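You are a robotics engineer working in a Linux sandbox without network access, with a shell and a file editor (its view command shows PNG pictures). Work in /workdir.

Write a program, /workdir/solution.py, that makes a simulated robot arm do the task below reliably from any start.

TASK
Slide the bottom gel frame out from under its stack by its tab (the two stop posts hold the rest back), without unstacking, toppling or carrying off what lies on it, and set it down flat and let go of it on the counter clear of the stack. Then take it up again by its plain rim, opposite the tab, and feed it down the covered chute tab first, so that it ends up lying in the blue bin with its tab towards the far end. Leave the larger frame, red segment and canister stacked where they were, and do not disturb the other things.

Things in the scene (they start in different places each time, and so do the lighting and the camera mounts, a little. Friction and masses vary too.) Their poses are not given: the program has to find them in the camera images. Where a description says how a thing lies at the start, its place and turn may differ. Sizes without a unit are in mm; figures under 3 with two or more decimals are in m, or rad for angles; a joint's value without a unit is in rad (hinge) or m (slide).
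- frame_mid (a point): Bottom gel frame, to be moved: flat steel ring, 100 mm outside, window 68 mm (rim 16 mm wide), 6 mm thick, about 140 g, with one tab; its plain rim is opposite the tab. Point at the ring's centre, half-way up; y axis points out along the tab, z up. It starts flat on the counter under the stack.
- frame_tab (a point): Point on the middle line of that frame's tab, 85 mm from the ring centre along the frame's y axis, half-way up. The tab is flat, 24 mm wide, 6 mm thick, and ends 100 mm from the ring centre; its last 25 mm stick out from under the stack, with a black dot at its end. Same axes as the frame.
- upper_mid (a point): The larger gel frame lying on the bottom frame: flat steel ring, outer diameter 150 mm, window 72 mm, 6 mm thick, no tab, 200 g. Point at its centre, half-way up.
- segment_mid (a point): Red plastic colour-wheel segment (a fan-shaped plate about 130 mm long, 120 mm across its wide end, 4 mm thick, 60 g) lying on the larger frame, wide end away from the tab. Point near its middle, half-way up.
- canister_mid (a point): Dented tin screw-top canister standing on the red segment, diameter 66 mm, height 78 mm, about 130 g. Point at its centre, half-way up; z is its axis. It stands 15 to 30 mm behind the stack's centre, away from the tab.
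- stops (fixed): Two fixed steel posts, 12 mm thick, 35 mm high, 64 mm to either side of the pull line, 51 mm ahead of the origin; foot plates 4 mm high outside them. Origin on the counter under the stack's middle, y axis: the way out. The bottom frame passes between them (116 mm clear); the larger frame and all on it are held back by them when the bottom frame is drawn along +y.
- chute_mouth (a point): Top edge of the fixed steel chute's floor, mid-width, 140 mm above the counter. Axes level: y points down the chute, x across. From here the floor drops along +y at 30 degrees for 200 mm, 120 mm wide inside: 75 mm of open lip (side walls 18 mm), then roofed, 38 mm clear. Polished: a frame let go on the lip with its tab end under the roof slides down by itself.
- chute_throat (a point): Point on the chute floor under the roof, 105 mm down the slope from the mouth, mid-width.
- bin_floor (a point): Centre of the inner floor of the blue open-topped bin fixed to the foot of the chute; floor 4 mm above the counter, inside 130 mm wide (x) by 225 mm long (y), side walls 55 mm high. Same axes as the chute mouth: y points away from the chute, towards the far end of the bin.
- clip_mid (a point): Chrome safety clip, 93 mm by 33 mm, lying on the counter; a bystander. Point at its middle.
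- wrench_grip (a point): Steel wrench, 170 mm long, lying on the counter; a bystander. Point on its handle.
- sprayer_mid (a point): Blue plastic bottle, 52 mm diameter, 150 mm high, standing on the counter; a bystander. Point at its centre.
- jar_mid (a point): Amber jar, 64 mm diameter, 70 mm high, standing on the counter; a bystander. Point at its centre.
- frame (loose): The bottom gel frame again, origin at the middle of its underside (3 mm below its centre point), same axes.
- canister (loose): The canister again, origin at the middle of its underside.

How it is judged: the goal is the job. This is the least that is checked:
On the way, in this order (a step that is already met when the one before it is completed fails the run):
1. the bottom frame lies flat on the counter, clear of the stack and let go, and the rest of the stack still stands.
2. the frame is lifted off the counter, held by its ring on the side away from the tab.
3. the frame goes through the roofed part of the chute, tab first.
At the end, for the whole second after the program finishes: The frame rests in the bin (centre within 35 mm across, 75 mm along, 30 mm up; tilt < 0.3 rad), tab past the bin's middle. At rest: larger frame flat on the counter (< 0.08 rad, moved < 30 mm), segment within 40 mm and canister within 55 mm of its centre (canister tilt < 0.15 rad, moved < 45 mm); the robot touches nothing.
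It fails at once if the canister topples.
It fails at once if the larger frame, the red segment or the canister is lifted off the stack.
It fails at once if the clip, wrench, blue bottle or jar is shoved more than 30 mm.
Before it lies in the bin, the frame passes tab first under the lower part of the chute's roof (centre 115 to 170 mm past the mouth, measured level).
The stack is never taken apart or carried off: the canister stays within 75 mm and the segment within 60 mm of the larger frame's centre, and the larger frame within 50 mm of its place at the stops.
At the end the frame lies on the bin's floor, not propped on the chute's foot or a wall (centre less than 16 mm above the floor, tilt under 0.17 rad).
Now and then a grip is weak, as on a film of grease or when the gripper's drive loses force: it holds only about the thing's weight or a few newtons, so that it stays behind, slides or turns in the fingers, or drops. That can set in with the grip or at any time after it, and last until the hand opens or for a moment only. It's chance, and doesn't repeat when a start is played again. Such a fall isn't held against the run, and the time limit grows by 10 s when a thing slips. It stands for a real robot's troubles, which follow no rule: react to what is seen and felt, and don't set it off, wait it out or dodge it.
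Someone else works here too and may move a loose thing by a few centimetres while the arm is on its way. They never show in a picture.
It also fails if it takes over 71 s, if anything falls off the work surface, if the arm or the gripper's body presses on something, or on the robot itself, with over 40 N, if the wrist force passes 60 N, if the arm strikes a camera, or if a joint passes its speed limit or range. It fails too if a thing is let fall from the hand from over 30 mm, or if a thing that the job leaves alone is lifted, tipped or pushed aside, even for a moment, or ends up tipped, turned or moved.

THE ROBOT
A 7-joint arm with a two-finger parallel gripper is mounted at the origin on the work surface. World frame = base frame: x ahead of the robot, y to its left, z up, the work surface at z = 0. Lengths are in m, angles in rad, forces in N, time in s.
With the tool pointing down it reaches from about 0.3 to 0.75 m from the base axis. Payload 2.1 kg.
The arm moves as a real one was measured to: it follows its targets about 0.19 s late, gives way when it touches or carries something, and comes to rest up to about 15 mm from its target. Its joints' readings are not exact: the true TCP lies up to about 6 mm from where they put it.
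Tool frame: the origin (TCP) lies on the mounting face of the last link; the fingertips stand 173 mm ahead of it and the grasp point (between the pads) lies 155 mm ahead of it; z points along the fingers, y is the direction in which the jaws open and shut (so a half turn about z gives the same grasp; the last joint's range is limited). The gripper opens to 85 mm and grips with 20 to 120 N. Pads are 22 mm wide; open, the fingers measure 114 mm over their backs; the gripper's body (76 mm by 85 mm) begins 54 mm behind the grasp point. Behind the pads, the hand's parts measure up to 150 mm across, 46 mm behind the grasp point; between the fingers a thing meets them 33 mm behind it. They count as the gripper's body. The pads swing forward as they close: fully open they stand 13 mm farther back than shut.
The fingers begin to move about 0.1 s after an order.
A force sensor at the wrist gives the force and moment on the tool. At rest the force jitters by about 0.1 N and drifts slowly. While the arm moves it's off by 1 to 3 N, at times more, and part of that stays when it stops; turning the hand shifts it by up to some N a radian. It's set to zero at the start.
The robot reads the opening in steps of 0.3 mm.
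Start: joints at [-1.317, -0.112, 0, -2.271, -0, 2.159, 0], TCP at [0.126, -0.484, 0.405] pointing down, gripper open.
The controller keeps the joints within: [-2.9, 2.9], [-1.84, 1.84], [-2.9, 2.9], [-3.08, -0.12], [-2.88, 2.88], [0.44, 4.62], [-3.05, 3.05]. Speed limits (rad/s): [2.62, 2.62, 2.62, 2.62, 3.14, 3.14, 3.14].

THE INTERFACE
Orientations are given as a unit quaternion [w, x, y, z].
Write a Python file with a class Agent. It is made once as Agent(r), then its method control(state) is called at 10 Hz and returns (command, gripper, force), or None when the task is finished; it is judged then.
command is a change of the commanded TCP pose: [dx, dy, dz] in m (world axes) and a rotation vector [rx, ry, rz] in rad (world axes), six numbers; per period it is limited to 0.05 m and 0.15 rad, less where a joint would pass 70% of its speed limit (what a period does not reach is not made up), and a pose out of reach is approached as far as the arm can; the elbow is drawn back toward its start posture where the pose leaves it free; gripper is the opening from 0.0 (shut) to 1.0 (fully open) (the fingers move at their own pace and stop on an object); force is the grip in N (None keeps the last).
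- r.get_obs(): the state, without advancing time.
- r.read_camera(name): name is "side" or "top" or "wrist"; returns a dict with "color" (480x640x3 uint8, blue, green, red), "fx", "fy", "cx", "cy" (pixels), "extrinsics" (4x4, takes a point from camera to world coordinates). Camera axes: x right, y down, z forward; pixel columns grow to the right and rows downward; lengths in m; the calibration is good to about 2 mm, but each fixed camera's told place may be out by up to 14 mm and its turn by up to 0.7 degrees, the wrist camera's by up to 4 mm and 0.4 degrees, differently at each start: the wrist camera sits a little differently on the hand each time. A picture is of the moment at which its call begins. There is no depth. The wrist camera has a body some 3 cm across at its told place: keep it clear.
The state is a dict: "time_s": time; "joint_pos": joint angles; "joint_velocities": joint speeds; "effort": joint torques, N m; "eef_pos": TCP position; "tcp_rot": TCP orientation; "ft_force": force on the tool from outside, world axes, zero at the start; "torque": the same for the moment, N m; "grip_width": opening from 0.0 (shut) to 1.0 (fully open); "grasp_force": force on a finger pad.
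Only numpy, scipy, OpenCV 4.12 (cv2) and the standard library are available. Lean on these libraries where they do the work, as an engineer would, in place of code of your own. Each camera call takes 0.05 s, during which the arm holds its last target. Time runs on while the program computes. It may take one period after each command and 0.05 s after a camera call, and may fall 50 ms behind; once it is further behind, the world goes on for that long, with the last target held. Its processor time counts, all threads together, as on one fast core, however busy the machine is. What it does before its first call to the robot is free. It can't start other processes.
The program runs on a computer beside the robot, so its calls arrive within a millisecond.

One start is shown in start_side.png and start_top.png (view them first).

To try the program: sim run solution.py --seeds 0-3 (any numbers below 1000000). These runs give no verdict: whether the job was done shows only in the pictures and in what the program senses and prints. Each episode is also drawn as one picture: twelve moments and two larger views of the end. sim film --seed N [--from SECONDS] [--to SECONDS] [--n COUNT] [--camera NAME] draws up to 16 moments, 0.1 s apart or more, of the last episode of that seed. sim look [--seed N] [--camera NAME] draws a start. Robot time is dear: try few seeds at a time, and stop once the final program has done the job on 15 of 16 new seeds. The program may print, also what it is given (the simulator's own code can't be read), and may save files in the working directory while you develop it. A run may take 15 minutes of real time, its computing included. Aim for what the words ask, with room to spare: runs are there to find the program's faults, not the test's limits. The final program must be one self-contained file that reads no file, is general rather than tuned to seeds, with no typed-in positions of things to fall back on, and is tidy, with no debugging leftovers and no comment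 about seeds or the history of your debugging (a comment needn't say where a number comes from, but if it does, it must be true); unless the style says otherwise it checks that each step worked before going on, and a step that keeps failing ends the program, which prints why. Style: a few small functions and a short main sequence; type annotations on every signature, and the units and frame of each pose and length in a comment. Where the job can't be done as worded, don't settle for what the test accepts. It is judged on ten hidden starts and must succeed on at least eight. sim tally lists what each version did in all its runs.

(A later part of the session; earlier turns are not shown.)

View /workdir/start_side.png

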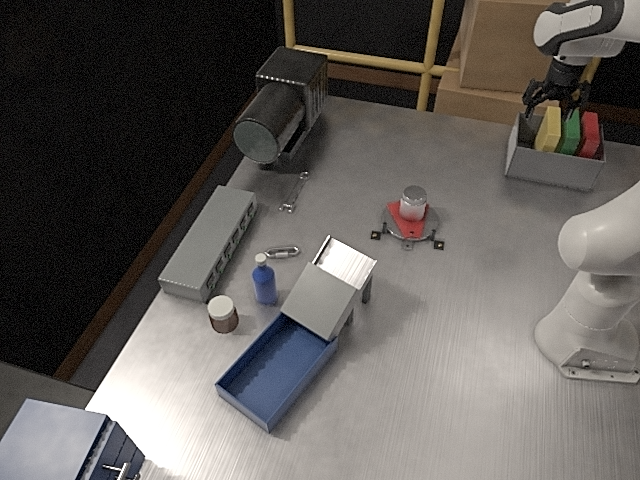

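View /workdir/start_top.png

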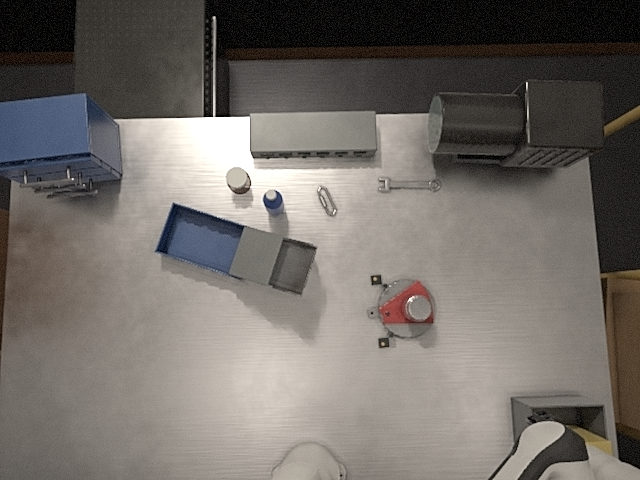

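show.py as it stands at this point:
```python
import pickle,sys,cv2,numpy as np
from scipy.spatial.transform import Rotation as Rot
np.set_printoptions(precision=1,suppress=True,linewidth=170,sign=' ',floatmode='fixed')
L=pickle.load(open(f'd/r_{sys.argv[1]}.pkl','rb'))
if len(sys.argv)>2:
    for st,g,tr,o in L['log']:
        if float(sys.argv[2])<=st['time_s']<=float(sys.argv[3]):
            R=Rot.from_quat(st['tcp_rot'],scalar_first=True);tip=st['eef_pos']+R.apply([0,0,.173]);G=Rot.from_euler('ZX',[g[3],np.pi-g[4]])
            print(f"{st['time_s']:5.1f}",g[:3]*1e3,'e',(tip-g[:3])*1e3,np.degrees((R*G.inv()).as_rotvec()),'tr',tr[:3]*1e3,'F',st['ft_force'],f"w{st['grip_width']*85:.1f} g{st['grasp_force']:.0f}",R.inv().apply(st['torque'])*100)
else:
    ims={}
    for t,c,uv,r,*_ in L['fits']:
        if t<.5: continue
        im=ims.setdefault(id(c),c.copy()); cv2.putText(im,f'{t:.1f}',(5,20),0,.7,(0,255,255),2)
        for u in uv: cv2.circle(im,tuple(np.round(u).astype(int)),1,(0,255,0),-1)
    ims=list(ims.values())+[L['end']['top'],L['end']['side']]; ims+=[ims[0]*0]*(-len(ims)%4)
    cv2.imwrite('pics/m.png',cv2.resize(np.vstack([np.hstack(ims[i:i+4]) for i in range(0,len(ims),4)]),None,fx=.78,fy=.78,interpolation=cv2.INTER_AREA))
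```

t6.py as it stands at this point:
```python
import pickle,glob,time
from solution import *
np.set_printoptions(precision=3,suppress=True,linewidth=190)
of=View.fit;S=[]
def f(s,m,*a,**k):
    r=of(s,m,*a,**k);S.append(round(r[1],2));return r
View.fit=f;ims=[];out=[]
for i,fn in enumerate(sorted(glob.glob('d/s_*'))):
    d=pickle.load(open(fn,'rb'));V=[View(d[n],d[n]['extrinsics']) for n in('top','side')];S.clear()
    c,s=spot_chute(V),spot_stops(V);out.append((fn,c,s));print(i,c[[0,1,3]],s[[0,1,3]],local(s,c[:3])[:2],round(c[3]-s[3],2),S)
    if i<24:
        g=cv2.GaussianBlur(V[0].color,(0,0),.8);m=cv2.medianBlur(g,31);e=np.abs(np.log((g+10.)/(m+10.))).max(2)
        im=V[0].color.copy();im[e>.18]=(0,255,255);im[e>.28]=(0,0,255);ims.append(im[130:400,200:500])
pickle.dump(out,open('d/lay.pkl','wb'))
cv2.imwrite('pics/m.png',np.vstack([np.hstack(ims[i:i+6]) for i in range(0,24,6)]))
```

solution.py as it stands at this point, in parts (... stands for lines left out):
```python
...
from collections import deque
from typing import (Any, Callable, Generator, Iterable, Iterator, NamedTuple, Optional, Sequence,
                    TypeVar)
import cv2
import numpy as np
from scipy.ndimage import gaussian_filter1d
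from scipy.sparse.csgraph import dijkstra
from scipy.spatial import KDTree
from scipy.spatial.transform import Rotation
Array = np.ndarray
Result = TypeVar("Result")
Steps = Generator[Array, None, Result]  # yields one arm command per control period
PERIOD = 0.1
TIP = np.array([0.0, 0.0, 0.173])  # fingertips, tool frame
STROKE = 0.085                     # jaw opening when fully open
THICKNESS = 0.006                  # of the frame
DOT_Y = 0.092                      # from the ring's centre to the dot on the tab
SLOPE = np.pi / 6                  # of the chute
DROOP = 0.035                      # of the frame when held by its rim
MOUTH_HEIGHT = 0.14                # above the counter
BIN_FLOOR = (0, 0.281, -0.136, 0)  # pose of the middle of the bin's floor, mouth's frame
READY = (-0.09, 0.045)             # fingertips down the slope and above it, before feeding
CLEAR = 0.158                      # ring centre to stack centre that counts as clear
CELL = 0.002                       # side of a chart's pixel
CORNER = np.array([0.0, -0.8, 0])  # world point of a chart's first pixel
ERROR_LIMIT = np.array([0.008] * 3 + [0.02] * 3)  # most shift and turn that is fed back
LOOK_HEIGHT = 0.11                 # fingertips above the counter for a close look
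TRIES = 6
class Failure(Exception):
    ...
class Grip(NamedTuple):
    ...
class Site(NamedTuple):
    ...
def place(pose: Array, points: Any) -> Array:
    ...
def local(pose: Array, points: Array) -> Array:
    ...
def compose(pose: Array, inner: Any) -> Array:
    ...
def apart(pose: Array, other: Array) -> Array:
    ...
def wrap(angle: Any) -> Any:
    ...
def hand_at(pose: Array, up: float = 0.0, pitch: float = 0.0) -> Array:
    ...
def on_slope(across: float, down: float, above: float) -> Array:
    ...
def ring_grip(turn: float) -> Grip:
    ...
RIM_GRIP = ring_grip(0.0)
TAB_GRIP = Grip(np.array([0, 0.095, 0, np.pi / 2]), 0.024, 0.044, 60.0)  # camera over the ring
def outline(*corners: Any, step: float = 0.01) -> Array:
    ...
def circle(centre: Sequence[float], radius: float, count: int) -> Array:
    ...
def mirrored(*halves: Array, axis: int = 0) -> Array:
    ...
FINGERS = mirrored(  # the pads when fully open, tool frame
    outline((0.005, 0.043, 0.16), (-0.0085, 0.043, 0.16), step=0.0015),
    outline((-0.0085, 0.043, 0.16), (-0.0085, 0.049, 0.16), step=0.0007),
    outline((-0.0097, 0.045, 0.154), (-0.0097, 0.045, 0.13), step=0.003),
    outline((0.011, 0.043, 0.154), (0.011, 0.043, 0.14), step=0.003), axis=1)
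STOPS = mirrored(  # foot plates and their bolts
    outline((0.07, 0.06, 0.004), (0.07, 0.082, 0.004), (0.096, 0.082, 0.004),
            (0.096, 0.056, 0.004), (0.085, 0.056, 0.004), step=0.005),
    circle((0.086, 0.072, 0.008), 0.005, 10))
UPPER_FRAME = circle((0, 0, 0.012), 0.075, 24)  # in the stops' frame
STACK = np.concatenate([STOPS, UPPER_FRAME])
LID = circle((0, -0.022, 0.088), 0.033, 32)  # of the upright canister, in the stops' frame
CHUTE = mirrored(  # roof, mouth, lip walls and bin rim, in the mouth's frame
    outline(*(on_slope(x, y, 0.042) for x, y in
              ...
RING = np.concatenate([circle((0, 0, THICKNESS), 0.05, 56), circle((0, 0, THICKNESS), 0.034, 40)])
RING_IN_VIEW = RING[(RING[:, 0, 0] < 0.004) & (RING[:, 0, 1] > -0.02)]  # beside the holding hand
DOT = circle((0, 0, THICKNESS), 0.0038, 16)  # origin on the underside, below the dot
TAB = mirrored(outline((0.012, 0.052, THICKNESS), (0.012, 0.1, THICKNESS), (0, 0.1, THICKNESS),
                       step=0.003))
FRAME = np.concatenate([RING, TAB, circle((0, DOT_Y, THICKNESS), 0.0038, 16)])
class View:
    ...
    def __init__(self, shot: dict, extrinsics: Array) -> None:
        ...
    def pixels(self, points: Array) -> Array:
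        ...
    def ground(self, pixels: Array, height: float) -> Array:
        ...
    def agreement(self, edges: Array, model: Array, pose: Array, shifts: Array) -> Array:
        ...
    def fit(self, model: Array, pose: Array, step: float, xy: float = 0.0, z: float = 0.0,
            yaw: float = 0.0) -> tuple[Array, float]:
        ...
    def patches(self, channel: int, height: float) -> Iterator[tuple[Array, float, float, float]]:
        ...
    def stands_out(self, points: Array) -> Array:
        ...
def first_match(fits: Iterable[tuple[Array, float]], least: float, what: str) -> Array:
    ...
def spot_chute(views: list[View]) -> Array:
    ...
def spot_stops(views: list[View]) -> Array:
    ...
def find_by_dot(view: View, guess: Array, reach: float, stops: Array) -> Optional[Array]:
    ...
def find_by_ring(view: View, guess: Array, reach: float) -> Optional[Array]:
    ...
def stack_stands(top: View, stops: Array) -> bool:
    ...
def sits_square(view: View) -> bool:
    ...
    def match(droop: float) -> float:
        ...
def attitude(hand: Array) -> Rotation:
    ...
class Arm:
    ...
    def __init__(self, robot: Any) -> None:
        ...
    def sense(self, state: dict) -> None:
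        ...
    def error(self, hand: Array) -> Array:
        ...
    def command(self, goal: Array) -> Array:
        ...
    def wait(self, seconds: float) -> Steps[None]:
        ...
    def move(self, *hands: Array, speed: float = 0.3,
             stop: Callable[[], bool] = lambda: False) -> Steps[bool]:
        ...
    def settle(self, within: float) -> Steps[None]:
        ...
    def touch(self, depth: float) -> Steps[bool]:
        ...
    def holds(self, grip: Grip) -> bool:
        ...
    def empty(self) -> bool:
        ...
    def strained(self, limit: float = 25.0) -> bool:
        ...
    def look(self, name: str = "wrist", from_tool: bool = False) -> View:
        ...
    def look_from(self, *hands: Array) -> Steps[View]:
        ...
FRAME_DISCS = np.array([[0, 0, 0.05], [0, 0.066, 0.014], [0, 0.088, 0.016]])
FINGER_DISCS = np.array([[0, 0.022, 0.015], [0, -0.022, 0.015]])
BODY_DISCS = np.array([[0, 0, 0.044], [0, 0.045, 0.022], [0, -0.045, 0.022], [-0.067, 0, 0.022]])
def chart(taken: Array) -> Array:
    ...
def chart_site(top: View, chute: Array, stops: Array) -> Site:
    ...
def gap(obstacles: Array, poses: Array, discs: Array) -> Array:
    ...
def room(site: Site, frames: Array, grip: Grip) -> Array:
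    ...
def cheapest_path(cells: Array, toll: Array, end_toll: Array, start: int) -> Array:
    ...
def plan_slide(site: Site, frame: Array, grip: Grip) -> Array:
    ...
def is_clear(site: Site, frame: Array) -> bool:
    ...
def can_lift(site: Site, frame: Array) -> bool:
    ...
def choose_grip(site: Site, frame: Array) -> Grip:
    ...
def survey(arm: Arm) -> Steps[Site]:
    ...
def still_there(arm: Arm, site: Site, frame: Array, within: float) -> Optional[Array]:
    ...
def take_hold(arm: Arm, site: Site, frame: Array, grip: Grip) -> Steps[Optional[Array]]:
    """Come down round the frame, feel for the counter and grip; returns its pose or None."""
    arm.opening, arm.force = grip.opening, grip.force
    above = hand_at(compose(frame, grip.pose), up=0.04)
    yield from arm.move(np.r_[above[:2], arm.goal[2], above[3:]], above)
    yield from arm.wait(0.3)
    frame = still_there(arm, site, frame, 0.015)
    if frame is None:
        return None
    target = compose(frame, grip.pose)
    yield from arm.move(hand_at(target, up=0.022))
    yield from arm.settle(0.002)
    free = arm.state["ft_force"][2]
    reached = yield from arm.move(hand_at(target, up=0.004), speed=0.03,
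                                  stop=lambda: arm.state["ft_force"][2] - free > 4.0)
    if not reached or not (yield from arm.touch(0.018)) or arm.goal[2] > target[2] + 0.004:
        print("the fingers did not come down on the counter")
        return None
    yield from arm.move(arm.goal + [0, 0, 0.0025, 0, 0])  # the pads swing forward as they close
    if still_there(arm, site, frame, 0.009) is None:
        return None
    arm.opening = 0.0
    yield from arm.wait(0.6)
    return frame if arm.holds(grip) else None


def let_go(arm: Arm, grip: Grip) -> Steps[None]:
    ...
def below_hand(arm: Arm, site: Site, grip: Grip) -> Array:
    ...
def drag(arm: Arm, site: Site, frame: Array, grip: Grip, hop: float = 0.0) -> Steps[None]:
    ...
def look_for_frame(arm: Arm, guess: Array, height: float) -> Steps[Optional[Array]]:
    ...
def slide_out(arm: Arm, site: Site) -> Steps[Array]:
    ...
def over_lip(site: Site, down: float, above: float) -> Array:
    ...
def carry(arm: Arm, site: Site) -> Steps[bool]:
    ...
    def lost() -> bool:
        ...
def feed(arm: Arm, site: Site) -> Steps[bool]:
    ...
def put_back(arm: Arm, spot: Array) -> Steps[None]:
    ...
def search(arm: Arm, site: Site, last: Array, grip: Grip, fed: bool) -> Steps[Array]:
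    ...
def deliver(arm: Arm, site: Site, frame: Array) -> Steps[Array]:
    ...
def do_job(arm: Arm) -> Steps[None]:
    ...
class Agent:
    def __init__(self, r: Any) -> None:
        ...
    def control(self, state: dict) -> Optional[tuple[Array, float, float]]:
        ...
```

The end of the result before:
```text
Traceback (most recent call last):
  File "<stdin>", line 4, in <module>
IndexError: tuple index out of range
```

```bash
cd /workdir && python - <<'EOF'
import pickle,numpy as np
np.set_printoptions(precision=3,suppress=True,linewidth=190)
L=pickle.load(open('d/r_81375.pkl','rb'))
print([(round(f[0],1),f[3][0]) for f in L['fits'] if f[-1].__class__==str and f[-1]=='FRAME'])
for st,g,_,o in L['log'][::6]:
    if 28<st['time_s']<56: print(round(st['time_s'],1),g,round(st['grip_width']*85),np.array(st['joint_pos'])[[0,2,6]])
EOF
```

```text
[(20.6, array([ 0.418, -0.091,  0.   ,  1.035])), (30.1, array([ 0.399, -0.154,  0.   ,  1.379])), (38.9, array([ 0.398, -0.151,  0.   , -4.822])), (46.7, array([ 0.363, -0.107,  0.   , -4.377])), (67.8, array([ 0.593,  0.22 ,  0.003, -0.161]))]
28.1 [ 0.454 -0.112  0.223  1.024  0.003] 13 [-0.273  0.03  -1.28 ]
28.6 [ 0.448 -0.097  0.223  0.588  0.146] 13 [-0.271  0.059 -0.991]
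29.2 [ 0.44  -0.076  0.223 -0.012  0.342] 18 [-0.368  0.32  -0.007]
29.9 [ 0.442 -0.08   0.223  0.119  0.299] 0 [-0.368  0.316  0.048]
30.6 [ 0.441 -0.081  0.223  0.073  0.294] 40 [-0.314  0.269  0.019]
31.2 [ 0.433 -0.085  0.223 -0.281  0.257] 40 [-0.312  0.251  0.207]
31.8 [ 0.42  -0.094  0.223 -0.912  0.19 ] 40 [-0.319  0.203  0.64 ]
32.4 [ 0.403 -0.103  0.223 -1.682  0.108] 40 [-0.368  0.151  1.212]
33.0 [ 0.387 -0.113  0.223 -2.423  0.03 ] 40 [-0.426  0.137  1.857]
33.6 [ 0.381 -0.116  0.127 -2.705  0.   ] 40 [-0.466  0.173  2.335]
34.2 [ 0.381 -0.116  0.042 -2.705  0.   ] 40 [-0.466  0.176  2.399]
34.8 [ 0.38  -0.114  0.034 -2.705  0.   ] 40 [-0.457  0.153  2.413]
35.4 [ 0.377 -0.111  0.021 -2.705  0.   ] 40 [-0.421  0.125  2.439]
36.0 [ 0.377 -0.111  0.003 -2.705  0.   ] 40 [-0.392  0.095  2.454]
36.7 [ 0.377 -0.111  0.002 -2.705  0.   ] 40 [-0.371  0.074  2.456]
37.3 [ 0.377 -0.111  0.002 -2.705  0.   ] 15 [-0.36   0.068  2.456]
37.9 [ 0.377 -0.111  0.021 -2.705  0.   ] 40 [-0.357  0.062  2.456]
38.5 [ 0.377 -0.111  0.101 -2.705  0.   ] 40 [-0.345  0.062  2.428]
39.1 [ 0.371 -0.113  0.11  -2.747  0.   ] 44 [-0.332  0.049  2.414]
39.7 [ 0.309 -0.138  0.11  -3.209  0.   ] 44 [-0.393  0.025  2.644]
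40.3 [ 0.303 -0.141  0.04  -3.251  0.   ] 44 [-0.456  0.024  2.804]
41.0 [ 0.302 -0.137  0.024 -3.251  0.   ] 44 [-0.456  0.025  2.804]
41.6 [ 0.301 -0.137  0.009 -3.251  0.   ] 44 [-0.456  0.032  2.816]
42.2 [ 0.301 -0.137 -0.001 -3.251  0.   ] 44 [-0.457  0.031  2.831]
42.8 [ 0.301 -0.137  0.002 -3.251  0.   ] 44 [-0.459  0.032  2.838]
43.4 [ 0.301 -0.137  0.002 -3.251  0.   ] 22 [-0.472  0.037  2.838]
44.0 [ 0.287 -0.122  0.014 -3.255  0.   ] 21 [-0.471  0.05   2.836]
44.6 [ 0.276 -0.137  0.005 -2.821  0.   ] 21 [-0.436 -0.019  2.435]
45.2 [ 0.276 -0.137  0.002 -2.821  0.   ] 34 [-0.423 -0.032  2.364]
45.8 [ 0.276 -0.137  0.033 -2.821  0.   ] 44 [-0.423 -0.035  2.364]
46.4 [ 0.276 -0.137  0.108 -2.821  0.   ] 44 [-0.431 -0.035  2.364]
47.1 [ 0.277 -0.136  0.11  -2.789  0.   ] 40 [-0.437 -0.035  2.368]
47.7 [ 0.284 -0.134  0.11  -2.534  0.   ] 40 [-0.412 -0.042  2.232]
48.3 [ 0.297 -0.13   0.11  -2.052  0.   ] 40 [-0.325 -0.119  1.871]
48.9 [ 0.315 -0.124  0.11  -1.392  0.   ] 40 [-0.2   -0.221  1.336]
49.5 [ 0.335 -0.116  0.11  -0.625  0.   ] 40 [-0.065 -0.321  0.662]
50.1 [ 0.356 -0.109  0.11   0.171  0.   ] 40 [ 0.043 -0.388 -0.09 ]
50.7 [ 0.376 -0.102  0.11   0.911  0.   ] 40 [ 0.107 -0.41  -0.83 ]
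51.3 [ 0.393 -0.096  0.11   1.519  0.   ] 40 [ 0.138 -0.41  -1.495]
51.9 [ 0.403 -0.093  0.102  1.906  0.   ] 40 [ 0.141 -0.379 -1.974]
52.5 [ 0.403 -0.093  0.041  1.906  0.   ] 40 [ 0.1   -0.321 -2.151]
53.1 [ 0.403 -0.093  0.034  1.906  0.   ] 40 [ 0.035 -0.252 -2.166]
53.7 [ 0.404 -0.093  0.021  1.906  0.   ] 40 [-0.018 -0.195 -2.185]
54.3 [ 0.404 -0.093  0.003  1.906  0.   ] 40 [-0.065 -0.143 -2.194]
55.0 [ 0.404 -0.093  0.002  1.906  0.   ] 40 [-0.099 -0.112 -2.196]
55.6 [ 0.404 -0.093  0.004  1.906  0.   ] 13 [-0.112 -0.1   -2.196]
```

```bash
cd /workdir && python show.py 81375 36.2 37.9
```

```text
 36.2 [ 377.2 -110.9    0.4] e [-2.2  0.7 -0.1] [ 0.1  0.1 -0.0] tr [ 1.7  1.0 -2.7] F [ 0.0  0.3 -0.1] w40.1 g0 [ 8.0  0.4 -0.3]
 36.3 [ 377.2 -110.9   -0.8] e [-2.1  0.6  0.7] [ 0.1  0.1 -0.1] tr [ 2.2  0.9 -2.2] F [-3.8  1.4  6.0] w40.1 g3 [-58.1  83.8   8.0]
 36.4 [ 377.2 -110.9    1.1] e [-2.1  0.6 -1.3] [ 0.0  0.1 -0.1] tr [ 2.6  0.8 -2.2] F [-3.5  1.1  6.7] w40.1 g3 [-44.6  78.4   6.4]
 36.5 [ 377.2 -110.9    2.4] e [-2.2  0.6 -2.5] [ 0.0  0.1 -0.1] tr [ 3.0  0.7 -2.2] F [-3.5  1.3  6.3] w40.1 g3 [-51.5  73.8   5.7]
 36.7 [ 377.2 -110.9    2.4] e [-2.2  0.6 -2.5] [ 0.0  0.1 -0.1] tr [ 3.4  0.5 -2.1] F [-3.4  1.2  5.7] w40.1 g3 [-49.8  73.3   5.5]
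 36.8 [ 377.2 -110.9    2.4] e [ 0.2 -1.8 -1.3] [-0.1 -0.2 -0.3] tr [ 3.9  0.4 -1.8] F [ 0.2 -0.7  0.6] w26.7 g0 [ 33.3   2.6   0.9]
 36.9 [ 377.2 -110.9    2.4] e [ 1.6 -2.3 -0.7] [-0.2 -0.3 -0.3] tr [ 3.8  0.8 -1.6] F [ 0.5 -0.9  0.1] w13.5 g58 [10.0 -5.3 -4.3]
 37.0 [ 377.2 -110.9    2.4] e [ 2.0 -1.7 -0.6] [-0.2 -0.3 -0.2] tr [ 3.5  1.2 -1.5] F [-0.3 -0.2 -0.2] w13.5 g57 [ 9.5  5.6  0.7]
 37.1 [ 377.2 -110.9    2.4] e [ 2.5 -0.4 -0.6] [-0.2 -0.4  0.0] tr [ 3.1  1.6 -1.4] F [-0.6  0.1  0.0] w13.8 g39 [ 8.1  8.1  0.5]
 37.2 [ 377.2 -110.9    2.4] e [ 2.7  0.5 -0.6] [-0.2 -0.3  0.1] tr [ 2.6  1.7 -1.3] F [-0.2 -0.1  0.5] w14.4 g21 [ 11.2   4.5   0.6]
 37.3 [ 377.2 -110.9    2.4] e [ 2.7  0.6 -0.6] [-0.2 -0.3  0.2] tr [ 2.1  1.6 -1.2] F [ 0.1  0.5  0.4] w14.7 g19 [ 0.1 -4.6 -1.3]
 37.4 [ 377.2 -110.9    2.4] e [ 2.5  0.2 -0.6] [-0.2 -0.3  0.1] tr [ 1.5  1.5 -1.0] F [-0.1  0.3 -0.2] w27.9 g0 [ 5.8  1.2  0.3]
 37.5 [ 377.2 -110.9    2.4] e [ 2.0 -0.3 -0.8] [-0.2 -0.3  0.0] tr [ 1.0  1.4 -0.9] F [-0.1  0.2  0.3] w39.8 g0 [ 6.5  0.6  0.3]
 37.6 [ 377.2 -110.9    2.4] e [ 1.5 -0.6 -1.0] [-0.2 -0.3 -0.0] tr [ 0.6  1.5 -0.8] F [-0.1 -0.5 -0.1] w40.1 g0 [ 6.4  0.8 -0.3]
 37.7 [ 377.2 -110.9    4.6] e [ 1.1 -0.6 -3.3] [-0.2 -0.2 -0.0] tr [ 0.3  1.6 -0.6] F [-0.2 -0.1  0.1] w40.1 g0 [ 6.6  1.0  0.0]
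 37.8 [ 377.2 -110.9   10.9] e [ 1.1 -0.2 -9.7] [-0.2 -0.2  0.0] tr [ 0.1  1.7 -0.3] F [-0.1  0.2  0.0] w40.1 g0 [ 6.2  0.2  0.4]
 37.9 [ 377.2 -110.9   21.0] e [  1.4   0.0 -19.2] [-0.2 -0.3  0.0] tr [-0.1  1.8  0.0] F [ 0.2  0.1 -0.3] w40.1 g0 [ 7.2 -0.2 -0.2]
```

```bash
cd /workdir && awk 'length>100' solution.py; python -m pyflakes solution.py 2>&1 | head; wc -l solution.py; sed -n '/^# -* planning/,/^def still_there/p' solution.py
```

```text
747 solution.py
# ---------------------------------------------------------------- planning

# Outlines seen from above, as discs [x, y, radius] in the axes of the frame or of the hand pose.
FRAME_DISCS = np.array([[0, 0, 0.05], [0, 0.066, 0.014], [0, 0.088, 0.016]])
FINGER_DISCS = np.array([[0, 0.022, 0.015], [0, -0.022, 0.015]])
BODY_DISCS = np.array([[0, 0, 0.044], [0, 0.045, 0.022], [0, -0.045, 0.022], [-0.067, 0, 0.022]])


def chart(taken: Array) -> Array:
    """Chart of the obstacles in the mask `taken`."""
    return CELL * cv2.distanceTransform(np.uint8(~taken), cv2.DIST_L2, cv2.DIST_MASK_PRECISE)


def chart_site(top: View, chute: Array, stops: Array) -> Site:
    """Chart the fixtures from their poses, and whatever else shows in the view from the `top`."""
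    points = CORNER + CELL * np.moveaxis(np.indices((500, 700, 1))[..., 0], 0, -1)
    x, y, _ = np.moveaxis(local(chute, points), -1, 0)
    to_chute = chart((abs(x) < 0.069) & (abs(y - 0.198) < 0.2))
    x, y, _ = np.moveaxis(local(stops, points), -1, 0)
    to_stops = chart((np.hypot(abs(x) - 0.064, y - 0.051) < 0.007)
                     | (abs(abs(x) - 0.083) < 0.014) & (abs(y - 0.069) < 0.014))
    camera_error = (top.fit(STACK, stops, 0.004, xy=0.036)[0] - stops)[:3]
    others = top.stands_out(points + camera_error)
    others &= (to_chute > 0.035) & (to_stops > 0.015) & (np.hypot(x, y) > 0.11)
    tall = np.minimum(to_chute, chart(others) - 0.012)
    return Site(chute, stops, tall, np.minimum(tall, to_stops))


def gap(obstacles: Array, poses: Array, discs: Array) -> Array:
    """Least distance to the chart's `obstacles` of `discs` put at each of `poses` (..., 4)."""
    cells = np.rint((place(poses[..., None, :], discs * [1, 1, 0]) - CORNER) / CELL).astype(int)
    index = np.ravel_multi_index((cells[..., 0], cells[..., 1]), obstacles.shape, mode="clip")
    return (obstacles.take(index) - discs[:, 2]).min(axis=-1)


def room(site: Site, frames: Array, grip: Grip) -> Array:
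    """Least margin, to obstacles and to the arm's limits, of the hand when it has `grip` on a
    frame that lies at each of the poses `frames` (..., 4)."""
    hands = compose(frames, grip.pose)
    x, y, _, yaw = np.moveaxis(hands, -1, 0)
    return np.min([gap(site.tall, hands, BODY_DISCS), gap(site.low, hands, FINGER_DISCS),
                   apart(hands, site.stops) - 0.09, np.hypot(x, y) - 0.29, 0.77 - np.hypot(x, y),
                   0.2 * (2.95 - abs(wrap(yaw - np.arctan2(y, x))))], axis=0)


def cheapest_path(cells: Array, toll: Array, end_toll: Array, start: int) -> Array:
    """Chain of neighbouring grid `cells` from `start` with the least tolls on the way and at its
    end."""
    tree = KDTree(cells)
    graph = tree.sparse_distance_matrix(tree, 1.8, output_type="coo_matrix")
    graph.data *= toll[graph.col]
    cost, before = dijkstra(graph, indices=start, return_predecessors=True)
    chain = [np.argmin(cost + end_toll)]
    while chain[-1] != start:
        chain.append(before[chain[-1]])
    return cells[chain[::-1]]


def plan_slide(site: Site, frame: Array, grip: Grip) -> Array:
    """Poses (n, 4) that slide the frame, held with `grip`, round the obstacles to a place clear of
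    the stack from which it can be lifted by its plain rim."""
    step = np.array([0.008, 0.008, 1.0, 0.12])  # of a grid of poses in the stops' frame
    here = np.r_[local(site.stops, frame[:3])[:2], 0, wrap(frame[3] - site.stops[3])]
    cells = np.rint(here / step) + np.mgrid[-24:25, -24:25, 0:1, -10:11].reshape(4, -1).T
    poses = compose(site.stops, cells * step)
    margin = np.minimum(room(site, poses, grip), gap(site.low, poses, FRAME_DISCS))
    out, tab_out = apart(poses, site.stops), apart(place(poses, [0, 0.1, 0]), site.stops)
    start = len(cells) // 2
    usable = np.all([value >= min(value[start], least) for value, least in
                     ((margin, -0.004), (out, 0.14), (tab_out, 0.095))], axis=0)
    cells, poses, margin, out = cells[usable], poses[usable], margin[usable], out[usable]

    askew = np.maximum(0.13 - out, 0) * (abs(cells[:, 0]) + abs(cells[:, 3]))  # under the stack
    toll = 1 + 30 * np.exp(-np.maximum(margin, -0.003) / 0.004) + 20 * askew
    lack = np.maximum([CLEAR + 0.014 - out, 0.015 - margin, 0.02 - room(site, poses, RIM_GRIP),
                       0.032 - gap(site.tall, poses, FRAME_DISCS)], 0).sum(axis=0)
    stretch = np.maximum(np.hypot(*poses[:, :2].T) - 0.55, 0)
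    end_toll = 3000 * lack * (1 + lack / 0.01) + 60 * stretch
    path = cheapest_path(cells, toll, end_toll, usable[:start].sum()) * step
    smooth = gaussian_filter1d(path, 1.5, axis=0, mode="nearest")
    return compose(site.stops, np.r_[smooth[1:], path[-1:]])


def is_clear(site: Site, frame: Array) -> bool:
    """Whether the frame is clear of the stack."""
    return apart(frame, site.stops) > CLEAR


def can_lift(site: Site, frame: Array) -> bool:
    """Whether the frame can rise straight up past the chute and the bystanders."""
    return gap(site.tall, frame, FRAME_DISCS) > 0.012


def choose_grip(site: Site, frame: Array) -> Grip:
    """The rim grip if the hand fits there, else the grip with most room."""
    if room(site, frame, RIM_GRIP) > 0.003:
        return RIM_GRIP
    grip = max([TAB_GRIP, *map(ring_grip, np.linspace(-2.2, 2.2, 12))],
               key=lambda option: room(site, frame, option))
    if room(site, frame, grip) < -0.004:
        raise Failure("the frame lies where the hand does not fit")
    return grip


# ---------------------------------------------------------------- the steps

def survey(arm: Arm) -> Steps[Site]:
    """Find chute and stops with the fixed cameras, then exactly from close by; returns the Site."""
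    views = [arm.look("top"), arm.look("side")]
    chute, stops = spot_chute(views), spot_stops(views)
    yield from arm.move(hand_at(compose(chute, [0.045, 0.08, 0, 0]), up=0.11))
    fingers = arm.look(from_tool=True).fit(FINGERS, np.zeros(4), 0.001, xy=0.006, z=0.006)
    arm.camera_shift = -first_match([fingers], 0.4, "the fingertips")[:3]
    view = yield from arm.look_from()
    chute = first_match([view.fit(CHUTE, chute, 0.004, xy=0.048, z=0.006, yaw=0.08)], 0.4,
                        "the chute from close by")

    arm.opening = TAB_GRIP.opening
    over_tab = compose(stops, TAB_GRIP.pose)
    view = yield from arm.look_from(hand_at(over_tab, up=0.2), hand_at(over_tab, up=LOOK_HEIGHT))
    stops, _ = view.fit(STOPS, stops, 0.003, xy=0.048, yaw=0.12)
    stops = first_match([view.fit(STOPS, stops, 0.001, xy=0.004, z=0.009, yaw=0.02)], 0.45,
                        "the stops from close by")
    return chart_site(views[0], chute, stops)


def still_there(arm: Arm, site: Site, frame: Array, within: float) -> Optional[Array]:
```

```bash
cd /workdir && python - <<'EOF'
s=open('solution.py').read()
a=s.index('def cheapest_path(');b=s.index('def is_clear')
s=s[:a]+'''def cheapest_path(cells: Array, toll: Array, end_toll: Array, start: int) -> Array:
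    """Chain of neighbouring grid `cells` from `start` whose tolls and end toll add up least."""
    tree = KDTree(cells)
    graph = tree.sparse_distance_matrix(tree, 1.8, output_type="coo_matrix")
    graph.data *= toll[graph.col]
    cost, before = dijkstra(graph, indices=start, return_predecessors=True)
    chain = [np.argmin(cost + end_toll)]
    while chain[-1] != start:
        chain.append(before[chain[-1]])
    return cells[chain[::-1]]


def parking_toll(site: Site, frames: Array, margin: Array) -> Array:
    """Cost of leaving the frame at each of the poses `frames`, reached with `margin` to spare:
    it should lie clear of the stack, with room for the rim grip and the lift, in easy reach."""
    lack = np.maximum([CLEAR + 0.014 - apart(frames, site.stops), 0.015 - margin,
                       0.02 - room(site, frames, RIM_GRIP),
                       0.032 - gap(site.tall, frames, FRAME_DISCS)], 0).sum(axis=0)
    stretch = np.maximum(np.hypot(*frames[:, :2].T) - 0.55, 0)
    return 3000 * lack * (1 + lack / 0.01) + 60 * stretch


def plan_slide(site: Site, frame: Array, grip: Grip) -> Array:
    """Poses (n, 4) that slide the frame, held with `grip`, round the obstacles into the open."""
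    step = np.array([0.008, 0.008, 1.0, 0.12])  # of a grid of poses in the stops' frame
    here = np.r_[local(site.stops, frame[:3])[:2], 0, wrap(frame[3] - site.stops[3])]
    cells = np.rint(here / step) + np.mgrid[-24:25, -24:25, 0:1, -10:11].reshape(4, -1).T
    poses, start = compose(site.stops, cells * step), len(cells) // 2
    margin = np.minimum(room(site, poses, grip), gap(site.low, poses, FRAME_DISCS))
    out, tab_out = apart(poses, site.stops), apart(place(poses, [0, 0.1, 0]), site.stops)
    # Never deeper into an obstacle or under the stack than at the start.
    usable = np.all([value >= min(value[start], least) for value, least in
                     ((margin, -0.004), (out, 0.14), (tab_out, 0.095))], axis=0)
    askew = np.maximum(0.13 - out, 0) * (abs(cells[:, 0]) + abs(cells[:, 3]))  # under the stack
    toll = 1 + 30 * np.exp(-np.maximum(margin, -0.003) / 0.004) + 20 * askew
    end_toll = parking_toll(site, poses[usable], margin[usable])
    path = cheapest_path(cells[usable], toll[usable], end_toll, usable[:start].sum()) * step
    smooth = gaussian_filter1d(path, 1.5, axis=0, mode="nearest")
    return compose(site.stops, np.r_[smooth[1:], path[-1:]])


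'''+s[b:]
s=s.replace('''"""Find chute and stops with the fixed cameras, then exactly from close by; returns the Site."""''','''"""Find chute and stops with the fixed cameras, then exactly from close by; chart the site."""''')
s=s.replace('''    camera_error = (top.fit(STACK, stops, 0.004, xy=0.036)[0] - stops)[:3]
''','''    camera_error = (top.fit(STACK, stops, 0.004, xy=0.036)[0] - stops)[:3]  # shift on the counter
''')
open('solution.py','w').write(s)
EOF
awk 'length>100' solution.py; python t7.py | cut -d' ' -f1,4- > o3.txt; cut -d' ' -f1,4- o2.txt | diff - o3.txt && echo same; sim run solution.py --seeds 300-303
```

```text
same
seed 300: ran (37.14 s, 0.44 s of it while the program computed)
  peaks (forces smoothed over 0.04 s; joint_speed as a share of its limit): {'wrist_N': 7.95, 'joint_speed': 0.58}
  printed:
    done: the frame lies -0.024 m from the bin's middle, turned +0.11 rad
seed 301: ran (38.44 s, 0.44 s of it while the program computed)
  peaks (forces smoothed over 0.04 s; joint_speed as a share of its limit): {'wrist_N': 9.17, 'joint_speed': 0.62}
  printed:
    done: the frame lies -0.016 m from the bin's middle, turned +0.28 rad
seed 302: ran (49.86 s, 0.46 s of it while the program computed)
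  peaks (forces smoothed over 0.04 s; joint_speed as a share of its limit): {'wrist_N': 10.37, 'joint_speed': 0.57}
  printed:
    done: the frame lies +0.007 m from the bin's middle, turned +0.30 rad
seed 303: ran (43.43 s, 0.47 s of it while the program computed)
  peaks (forces smoothed over 0.04 s; joint_speed as a share of its limit): {'wrist_N': 9.66, 'joint_speed': 0.56}
  printed:
    the grip gave way or the frame snagged while it was being slid
    done: the frame lies +0.006 m from the bin's middle, turned +0.06 rad
seed 300 drawn, picture: /workdir/pics/film_99_300.png
seed 301 drawn, picture: /workdir/pics/film_99_301.png
seed 302 drawn, picture: /workdir/pics/film_99_302.png
seed 303 drawn, picture: /workdir/pics/film_99_303.png
4 run
```

View /workdir/pics/film_99_302.png

```bash
cd /workdir && sim film --seed 302 --from 8 --to 36 --n 16 --camera wrist
```

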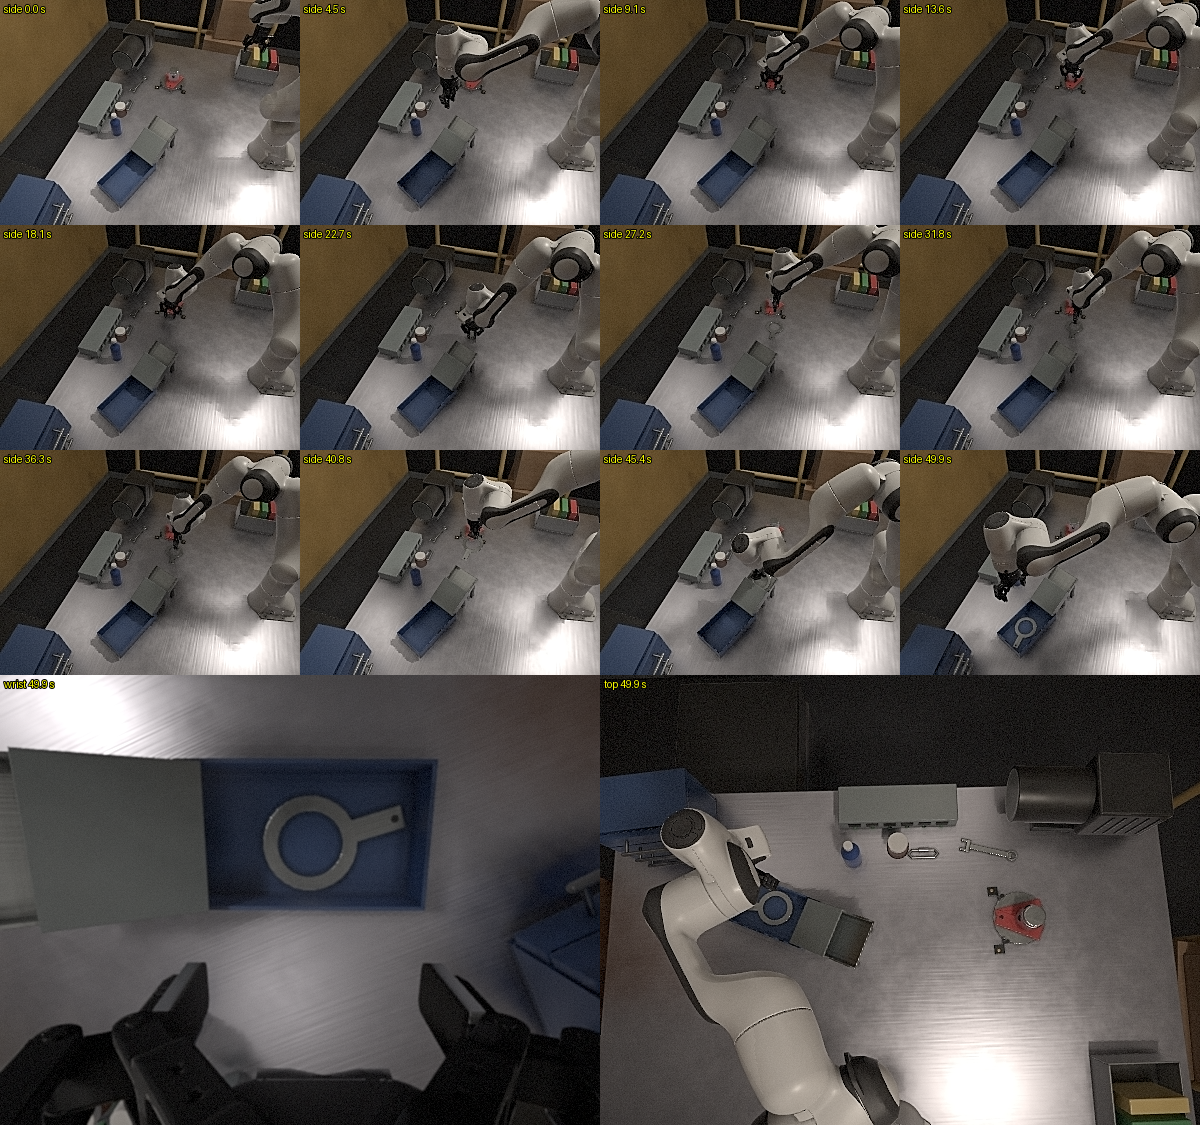

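```text
picture: /workdir/pics/part_1_302.png
```

View /workdir/pics/part_1_302.png

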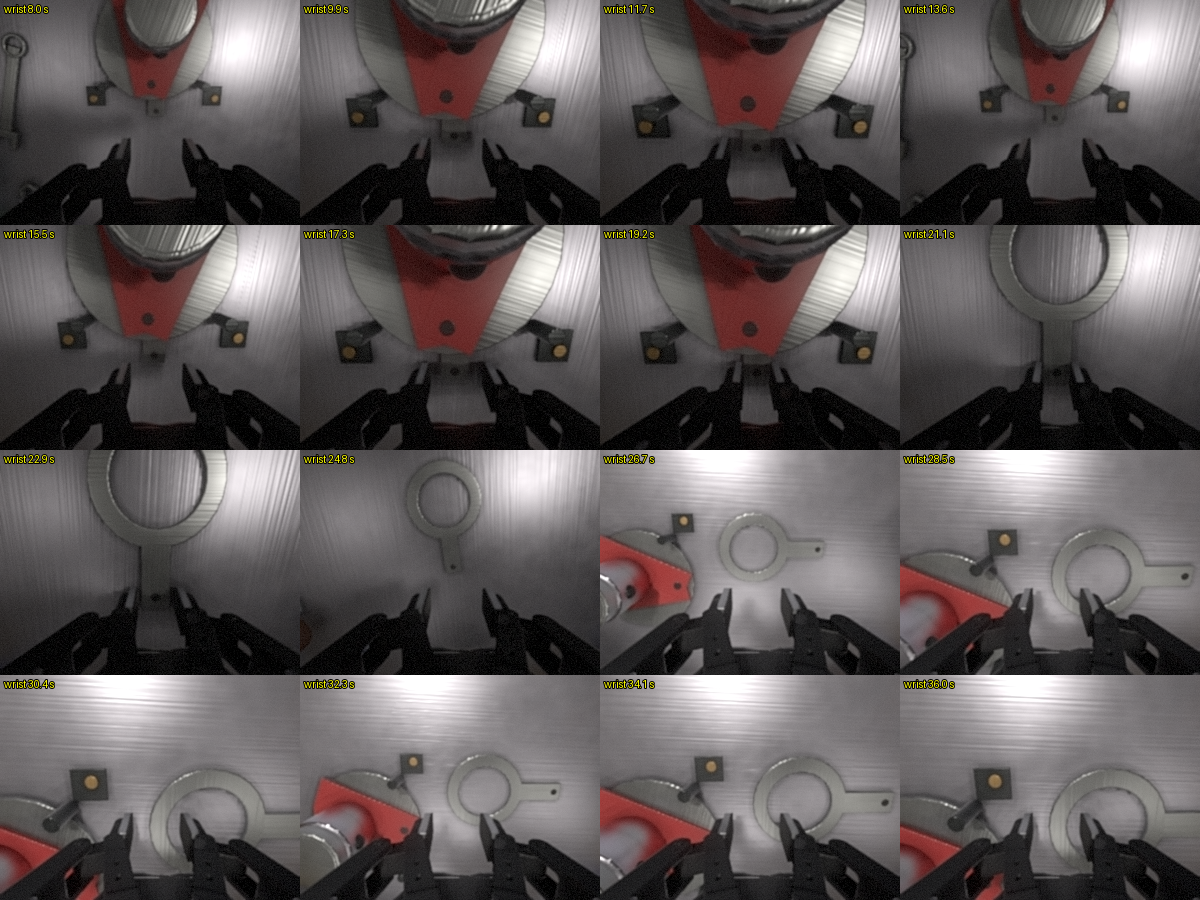

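```bash
cd /workdir && python - <<'EOF'
s=open('solution.py').read()
a='''    return frame if arm.holds(grip) else None
'''
assert a in s
s=s.replace(a,'''    if not arm.holds(grip):
        print(f"no firm grip: {arm.state['grasp_force']:.0f} N at a width of {arm.width:.4f} m")
        return None
    return frame
''')
open('solution.py','w').write(s)
EOF
sim run solution.py --seeds 304-307; sim run solution.py --seeds 308-311
```

```text
seed 304: ran (37.06 s, 0.46 s of it while the program computed)
  peaks (forces smoothed over 0.04 s; joint_speed as a share of its limit): {'wrist_N': 11.33, 'joint_speed': 0.57}
  printed:
    done: the frame lies -0.007 m from the bin's middle, turned +0.00 rad
seed 305: ran (41.61 s, 0.36 s of it while the program computed)
  peaks (forces smoothed over 0.04 s; joint_speed as a share of its limit): {'wrist_N': 10.12, 'joint_speed': 0.58}
  printed:
    no firm grip: 9 N at a width of 0.0237 m
    done: the frame lies -0.011 m from the bin's middle, turned +0.27 rad
seed 306: ran (37.35 s, 0.35 s of it while the program computed)
  peaks (forces smoothed over 0.04 s; joint_speed as a share of its limit): {'wrist_N': 11.29, 'joint_speed': 0.55}
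  printed:
    done: the frame lies -0.003 m from the bin's middle, turned +0.37 rad
seed 307: ran (37.2 s, 0.4 s of it while the program computed)
  peaks (forces smoothed over 0.04 s; joint_speed as a share of its limit): {'wrist_N': 10.86, 'joint_speed': 0.56}
  printed:
    done: the frame lies -0.006 m from the bin's middle, turned -0.32 rad
seed 304 drawn, picture: /workdir/pics/film_103_304.png
seed 305 drawn, picture: /workdir/pics/film_103_305.png
seed 306 drawn, picture: /workdir/pics/film_103_306.png
seed 307 drawn, picture: /workdir/pics/film_103_307.png
4 run
seed 308: ran (36.11 s, 0.41 s of it while the program computed)
  peaks (forces smoothed over 0.04 s; joint_speed as a share of its limit): {'wrist_N': 13.17, 'joint_speed': 0.59}
  printed:
    done: the frame lies +0.009 m from the bin's middle, turned +0.07 rad
seed 309: ran (43.45 s, 0.4 s of it while the program computed)
  peaks (forces smoothed over 0.04 s; joint_speed as a share of its limit): {'wrist_N': 8.82, 'joint_speed': 0.58}
  printed:
    no firm grip: 20 N at a width of 0.0144 m
    done: the frame lies +0.001 m from the bin's middle, turned +0.25 rad
seed 310: ran (36.62 s, 0.42 s of it while the program computed)
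  peaks (forces smoothed over 0.04 s; joint_speed as a share of its limit): {'wrist_N': 14.57, 'joint_speed': 0.56}
  printed:
    done: the frame lies -0.004 m from the bin's middle, turned +0.05 rad
seed 311: ran (37.21 s, 0.41 s of it while the program computed)
  peaks (forces smoothed over 0.04 s; joint_speed as a share of its limit): {'wrist_N': 10.18, 'joint_speed': 0.61}
  printed:
    done: the frame lies +0.007 m from the bin's middle, turned +0.49 rad
seed 308 drawn, picture: /workdir/pics/film_107_308.png
seed 309 drawn, picture: /workdir/pics/film_107_309.png
seed 310 drawn, picture: /workdir/pics/film_107_310.png
seed 311 drawn, picture: /workdir/pics/film_107_311.png
4 run
```

```bash
cd /workdir && sim run solution.py --seeds 312-315; sim run solution.py --seeds 316-319
```

```text
seed 312: ran (38.96 s, 0.36 s of it while the program computed)
  peaks (forces smoothed over 0.04 s; joint_speed as a share of its limit): {'wrist_N': 6.94, 'joint_speed': 0.55}
  printed:
    done: the frame lies +0.009 m from the bin's middle, turned +0.01 rad
seed 313: ran (36.67 s, 0.47 s of it while the program computed)
  peaks (forces smoothed over 0.04 s; joint_speed as a share of its limit): {'wrist_N': 10.35, 'joint_speed': 0.6}
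  printed:
    done: the frame lies +0.001 m from the bin's middle, turned +0.23 rad
seed 314: ran (39.04 s, 0.44 s of it while the program computed)
  peaks (forces smoothed over 0.04 s; joint_speed as a share of its limit): {'wrist_N': 10.87, 'joint_speed': 0.6}
  printed:
    done: the frame lies -0.009 m from the bin's middle, turned +0.01 rad
seed 315: ran (44.6 s, 0.45 s of it while the program computed)
  peaks (forces smoothed over 0.04 s; joint_speed as a share of its limit): {'wrist_N': 11.12, 'joint_speed': 0.62}
  printed:
    no firm grip: 23 N at a width of 0.0231 m
    done: the frame lies +0.004 m from the bin's middle, turned +0.08 rad
seed 312 drawn, picture: /workdir/pics/film_111_312.png
seed 313 drawn, picture: /workdir/pics/film_111_313.png
seed 314 drawn, picture: /workdir/pics/film_111_314.png
seed 315 drawn, picture: /workdir/pics/film_111_315.png
4 run
seed 316: ran (36.77 s, 0.37 s of it while the program computed)
  peaks (forces smoothed over 0.04 s; joint_speed as a share of its limit): {'wrist_N': 10.11, 'joint_speed': 0.63}
  printed:
    done: the frame lies +0.011 m from the bin's middle, turned +0.59 rad
seed 317: ran (36.91 s, 0.41 s of it while the program computed)
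  peaks (forces smoothed over 0.04 s; joint_speed as a share of its limit): {'wrist_N': 11.53, 'joint_speed': 0.56}
  printed:
    done: the frame lies +0.001 m from the bin's middle, turned -0.01 rad
seed 318: ran (37.35 s, 0.45 s of it while the program computed)
  peaks (forces smoothed over 0.04 s; joint_speed as a share of its limit): {'wrist_N': 5.56, 'joint_speed': 0.55}
  printed:
    done: the frame lies -0.013 m from the bin's middle, turned +0.19 rad
seed 319: ran (36.36 s, 0.46 s of it while the program computed)
  peaks (forces smoothed over 0.04 s; joint_speed as a share of its limit): {'wrist_N': 11.58, 'joint_speed': 0.59}
  printed:
    done: the frame lies +0.003 m from the bin's middle, turned +0.05 rad
seed 316 drawn, picture: /workdir/pics/film_115_316.png
seed 317 drawn, picture: /workdir/pics/film_115_317.png
seed 318 drawn, picture: /workdir/pics/film_115_318.png
seed 319 drawn, picture: /workdir/pics/film_115_319.png
4 run
```

```bash
cd /workdir && python - <<'EOF'
import cv2,glob,numpy as np
T=[]
for s in range(304,320):
    im=cv2.imread(glob.glob(f'pics/film_*_{s}.png')[0]);o=np.hstack([cv2.resize(im[720:950,150:480],(287,200)),im[810:1010,760:1100]]);o=np.uint8(255*(o/255.)**.7);cv2.putText(o,str(s),(4,18),0,.6,(0,255,255),2);T.append(o)
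T+= [T[0]*0]*2
cv2.imwrite('pics/m.png',np.vstack([np.hstack(T[i:i+3]) for i in range(0,18,3)]))
EOF
sim tally | tail -25; grep -n -i "seed\|debug\|open(" solution.py
```

View /workdir/pics/m.png

```text
versions 1-16: 42 runs
version 17, dev.py: 2 runs, on seeds 17-18; peak wrist force 10 N, highest fall 11 mm, largest shift of a thing to be left alone 10 mm
version 18, solution.py: 4 runs, on seeds 100-103; peak wrist force 29 N, highest fall 14 mm, largest shift of a thing to be left alone 10 mm
version 19, dev.py: 1 runs, on seeds 102; peak wrist force 28 N, highest fall 0 mm, largest shift of a thing to be left alone 6 mm
version 20, probe0.py: 37 runs, on seeds 102,200-235; peak wrist force 0 N, highest fall 0 mm, largest shift of a thing to be left alone 0 mm
version 21, dev.py: 4 runs, on seeds 102,206-207,229; peak wrist force 16 N, highest fall 16 mm, largest shift of a thing to be left alone 9 mm
version 22, fa.py: 1 runs, on seeds 229; peak wrist force 15 N, highest fall 14 mm, largest shift of a thing to be left alone 8 mm
version 23, fb.py: 1 runs, on seeds 102; peak wrist force 16 N, highest fall 51 mm, largest shift of a thing to be left alone 9 mm
version 24, fc.py: 1 runs, on seeds 206; peak wrist force 8 N, highest fall 115 mm, largest shift of a thing to be left alone 8 mm
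version 25, fb.py: 1 runs, on seeds 102; peak wrist force 13 N, highest fall 51 mm, largest shift of a thing to be left alone 9 mm
version 26, fd.py: 1 runs, on seeds 207; peak wrist force 16 N, highest fall 14 mm, largest shift of a thing to be left alone 7 mm
version 27, solution.py: 4 runs, on seeds 300-303; peak wrist force 10 N, highest fall 17 mm, largest shift of a thing to be left alone 9 mm
version 28, solution.py as it stands: 16 runs, on seeds 304-319; peak wrist force 15 N, highest fall 17 mm, largest shift of a thing to be left alone 10 mm
```

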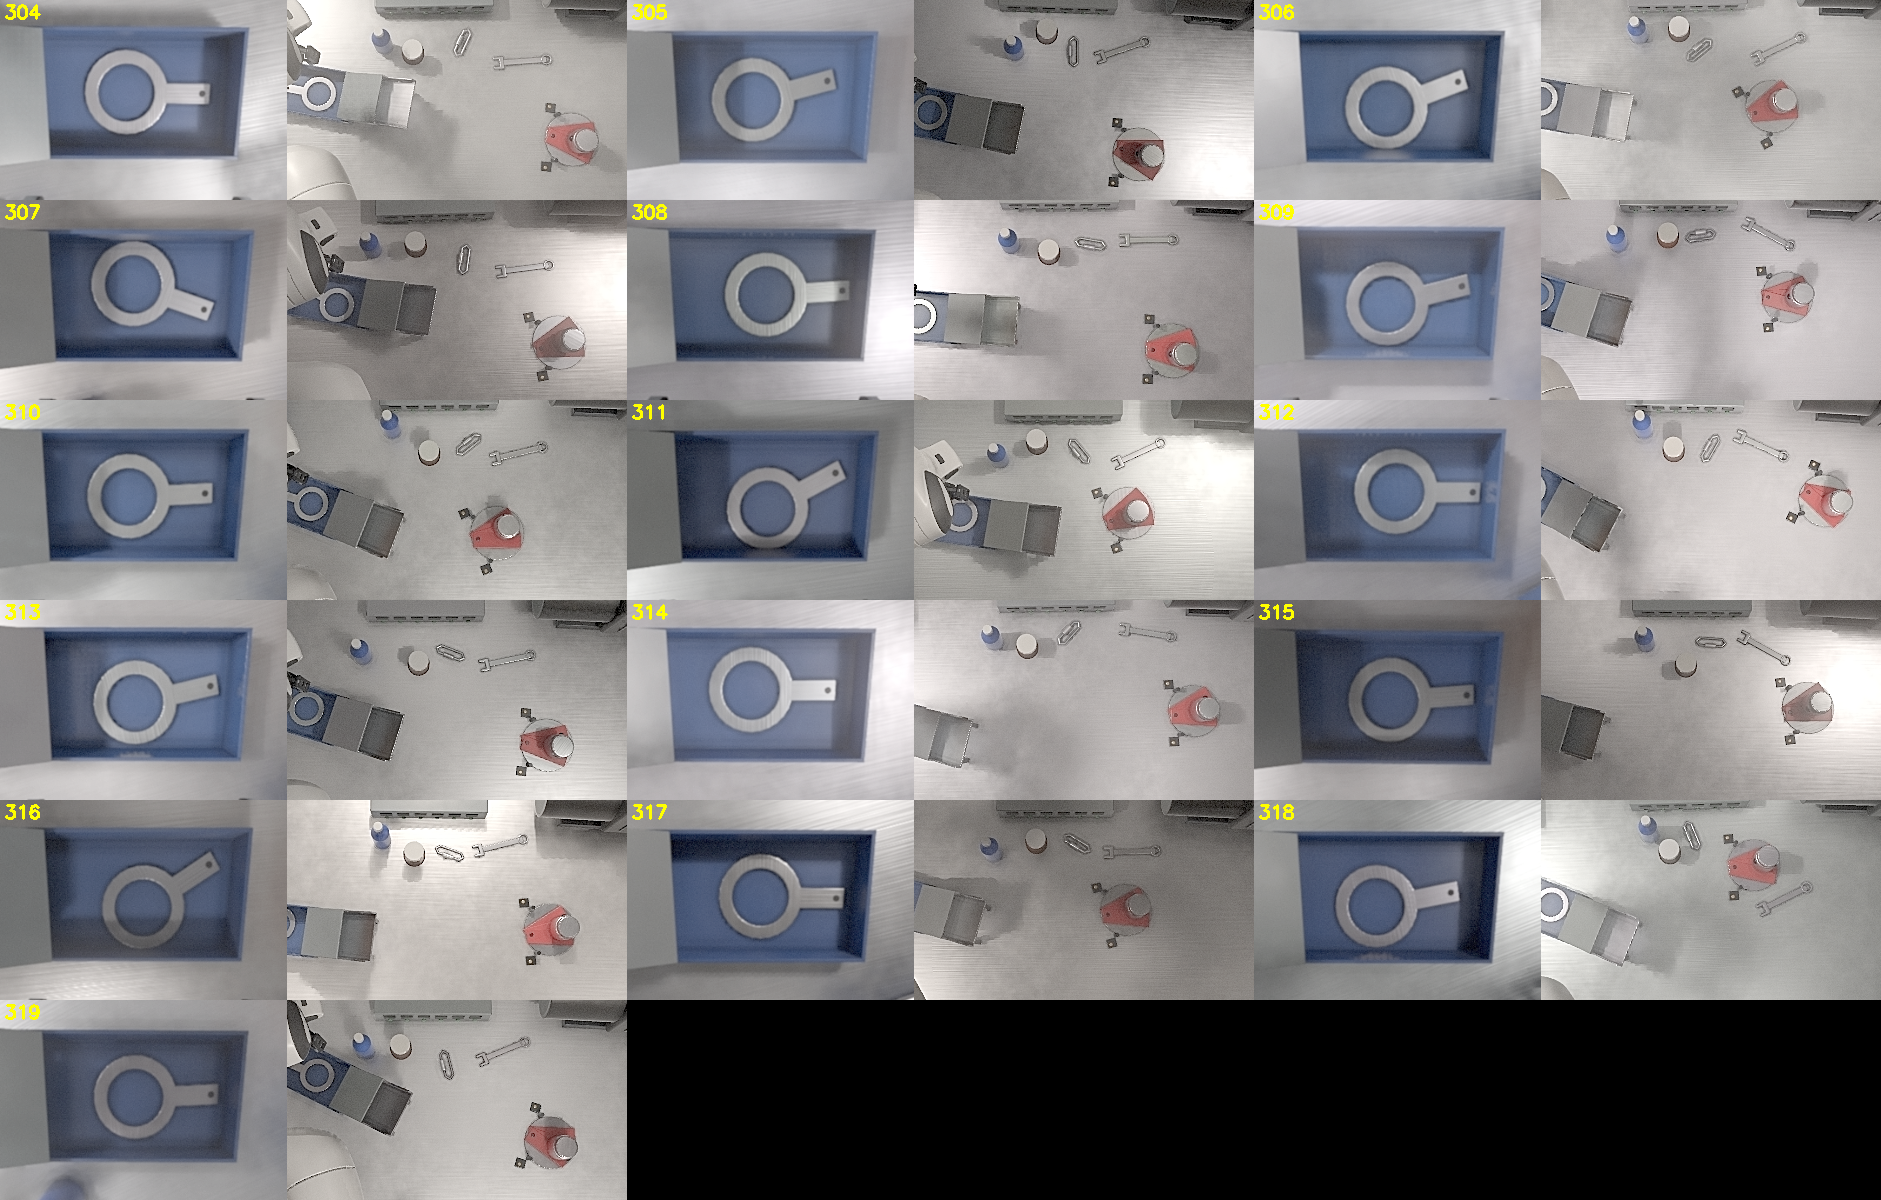

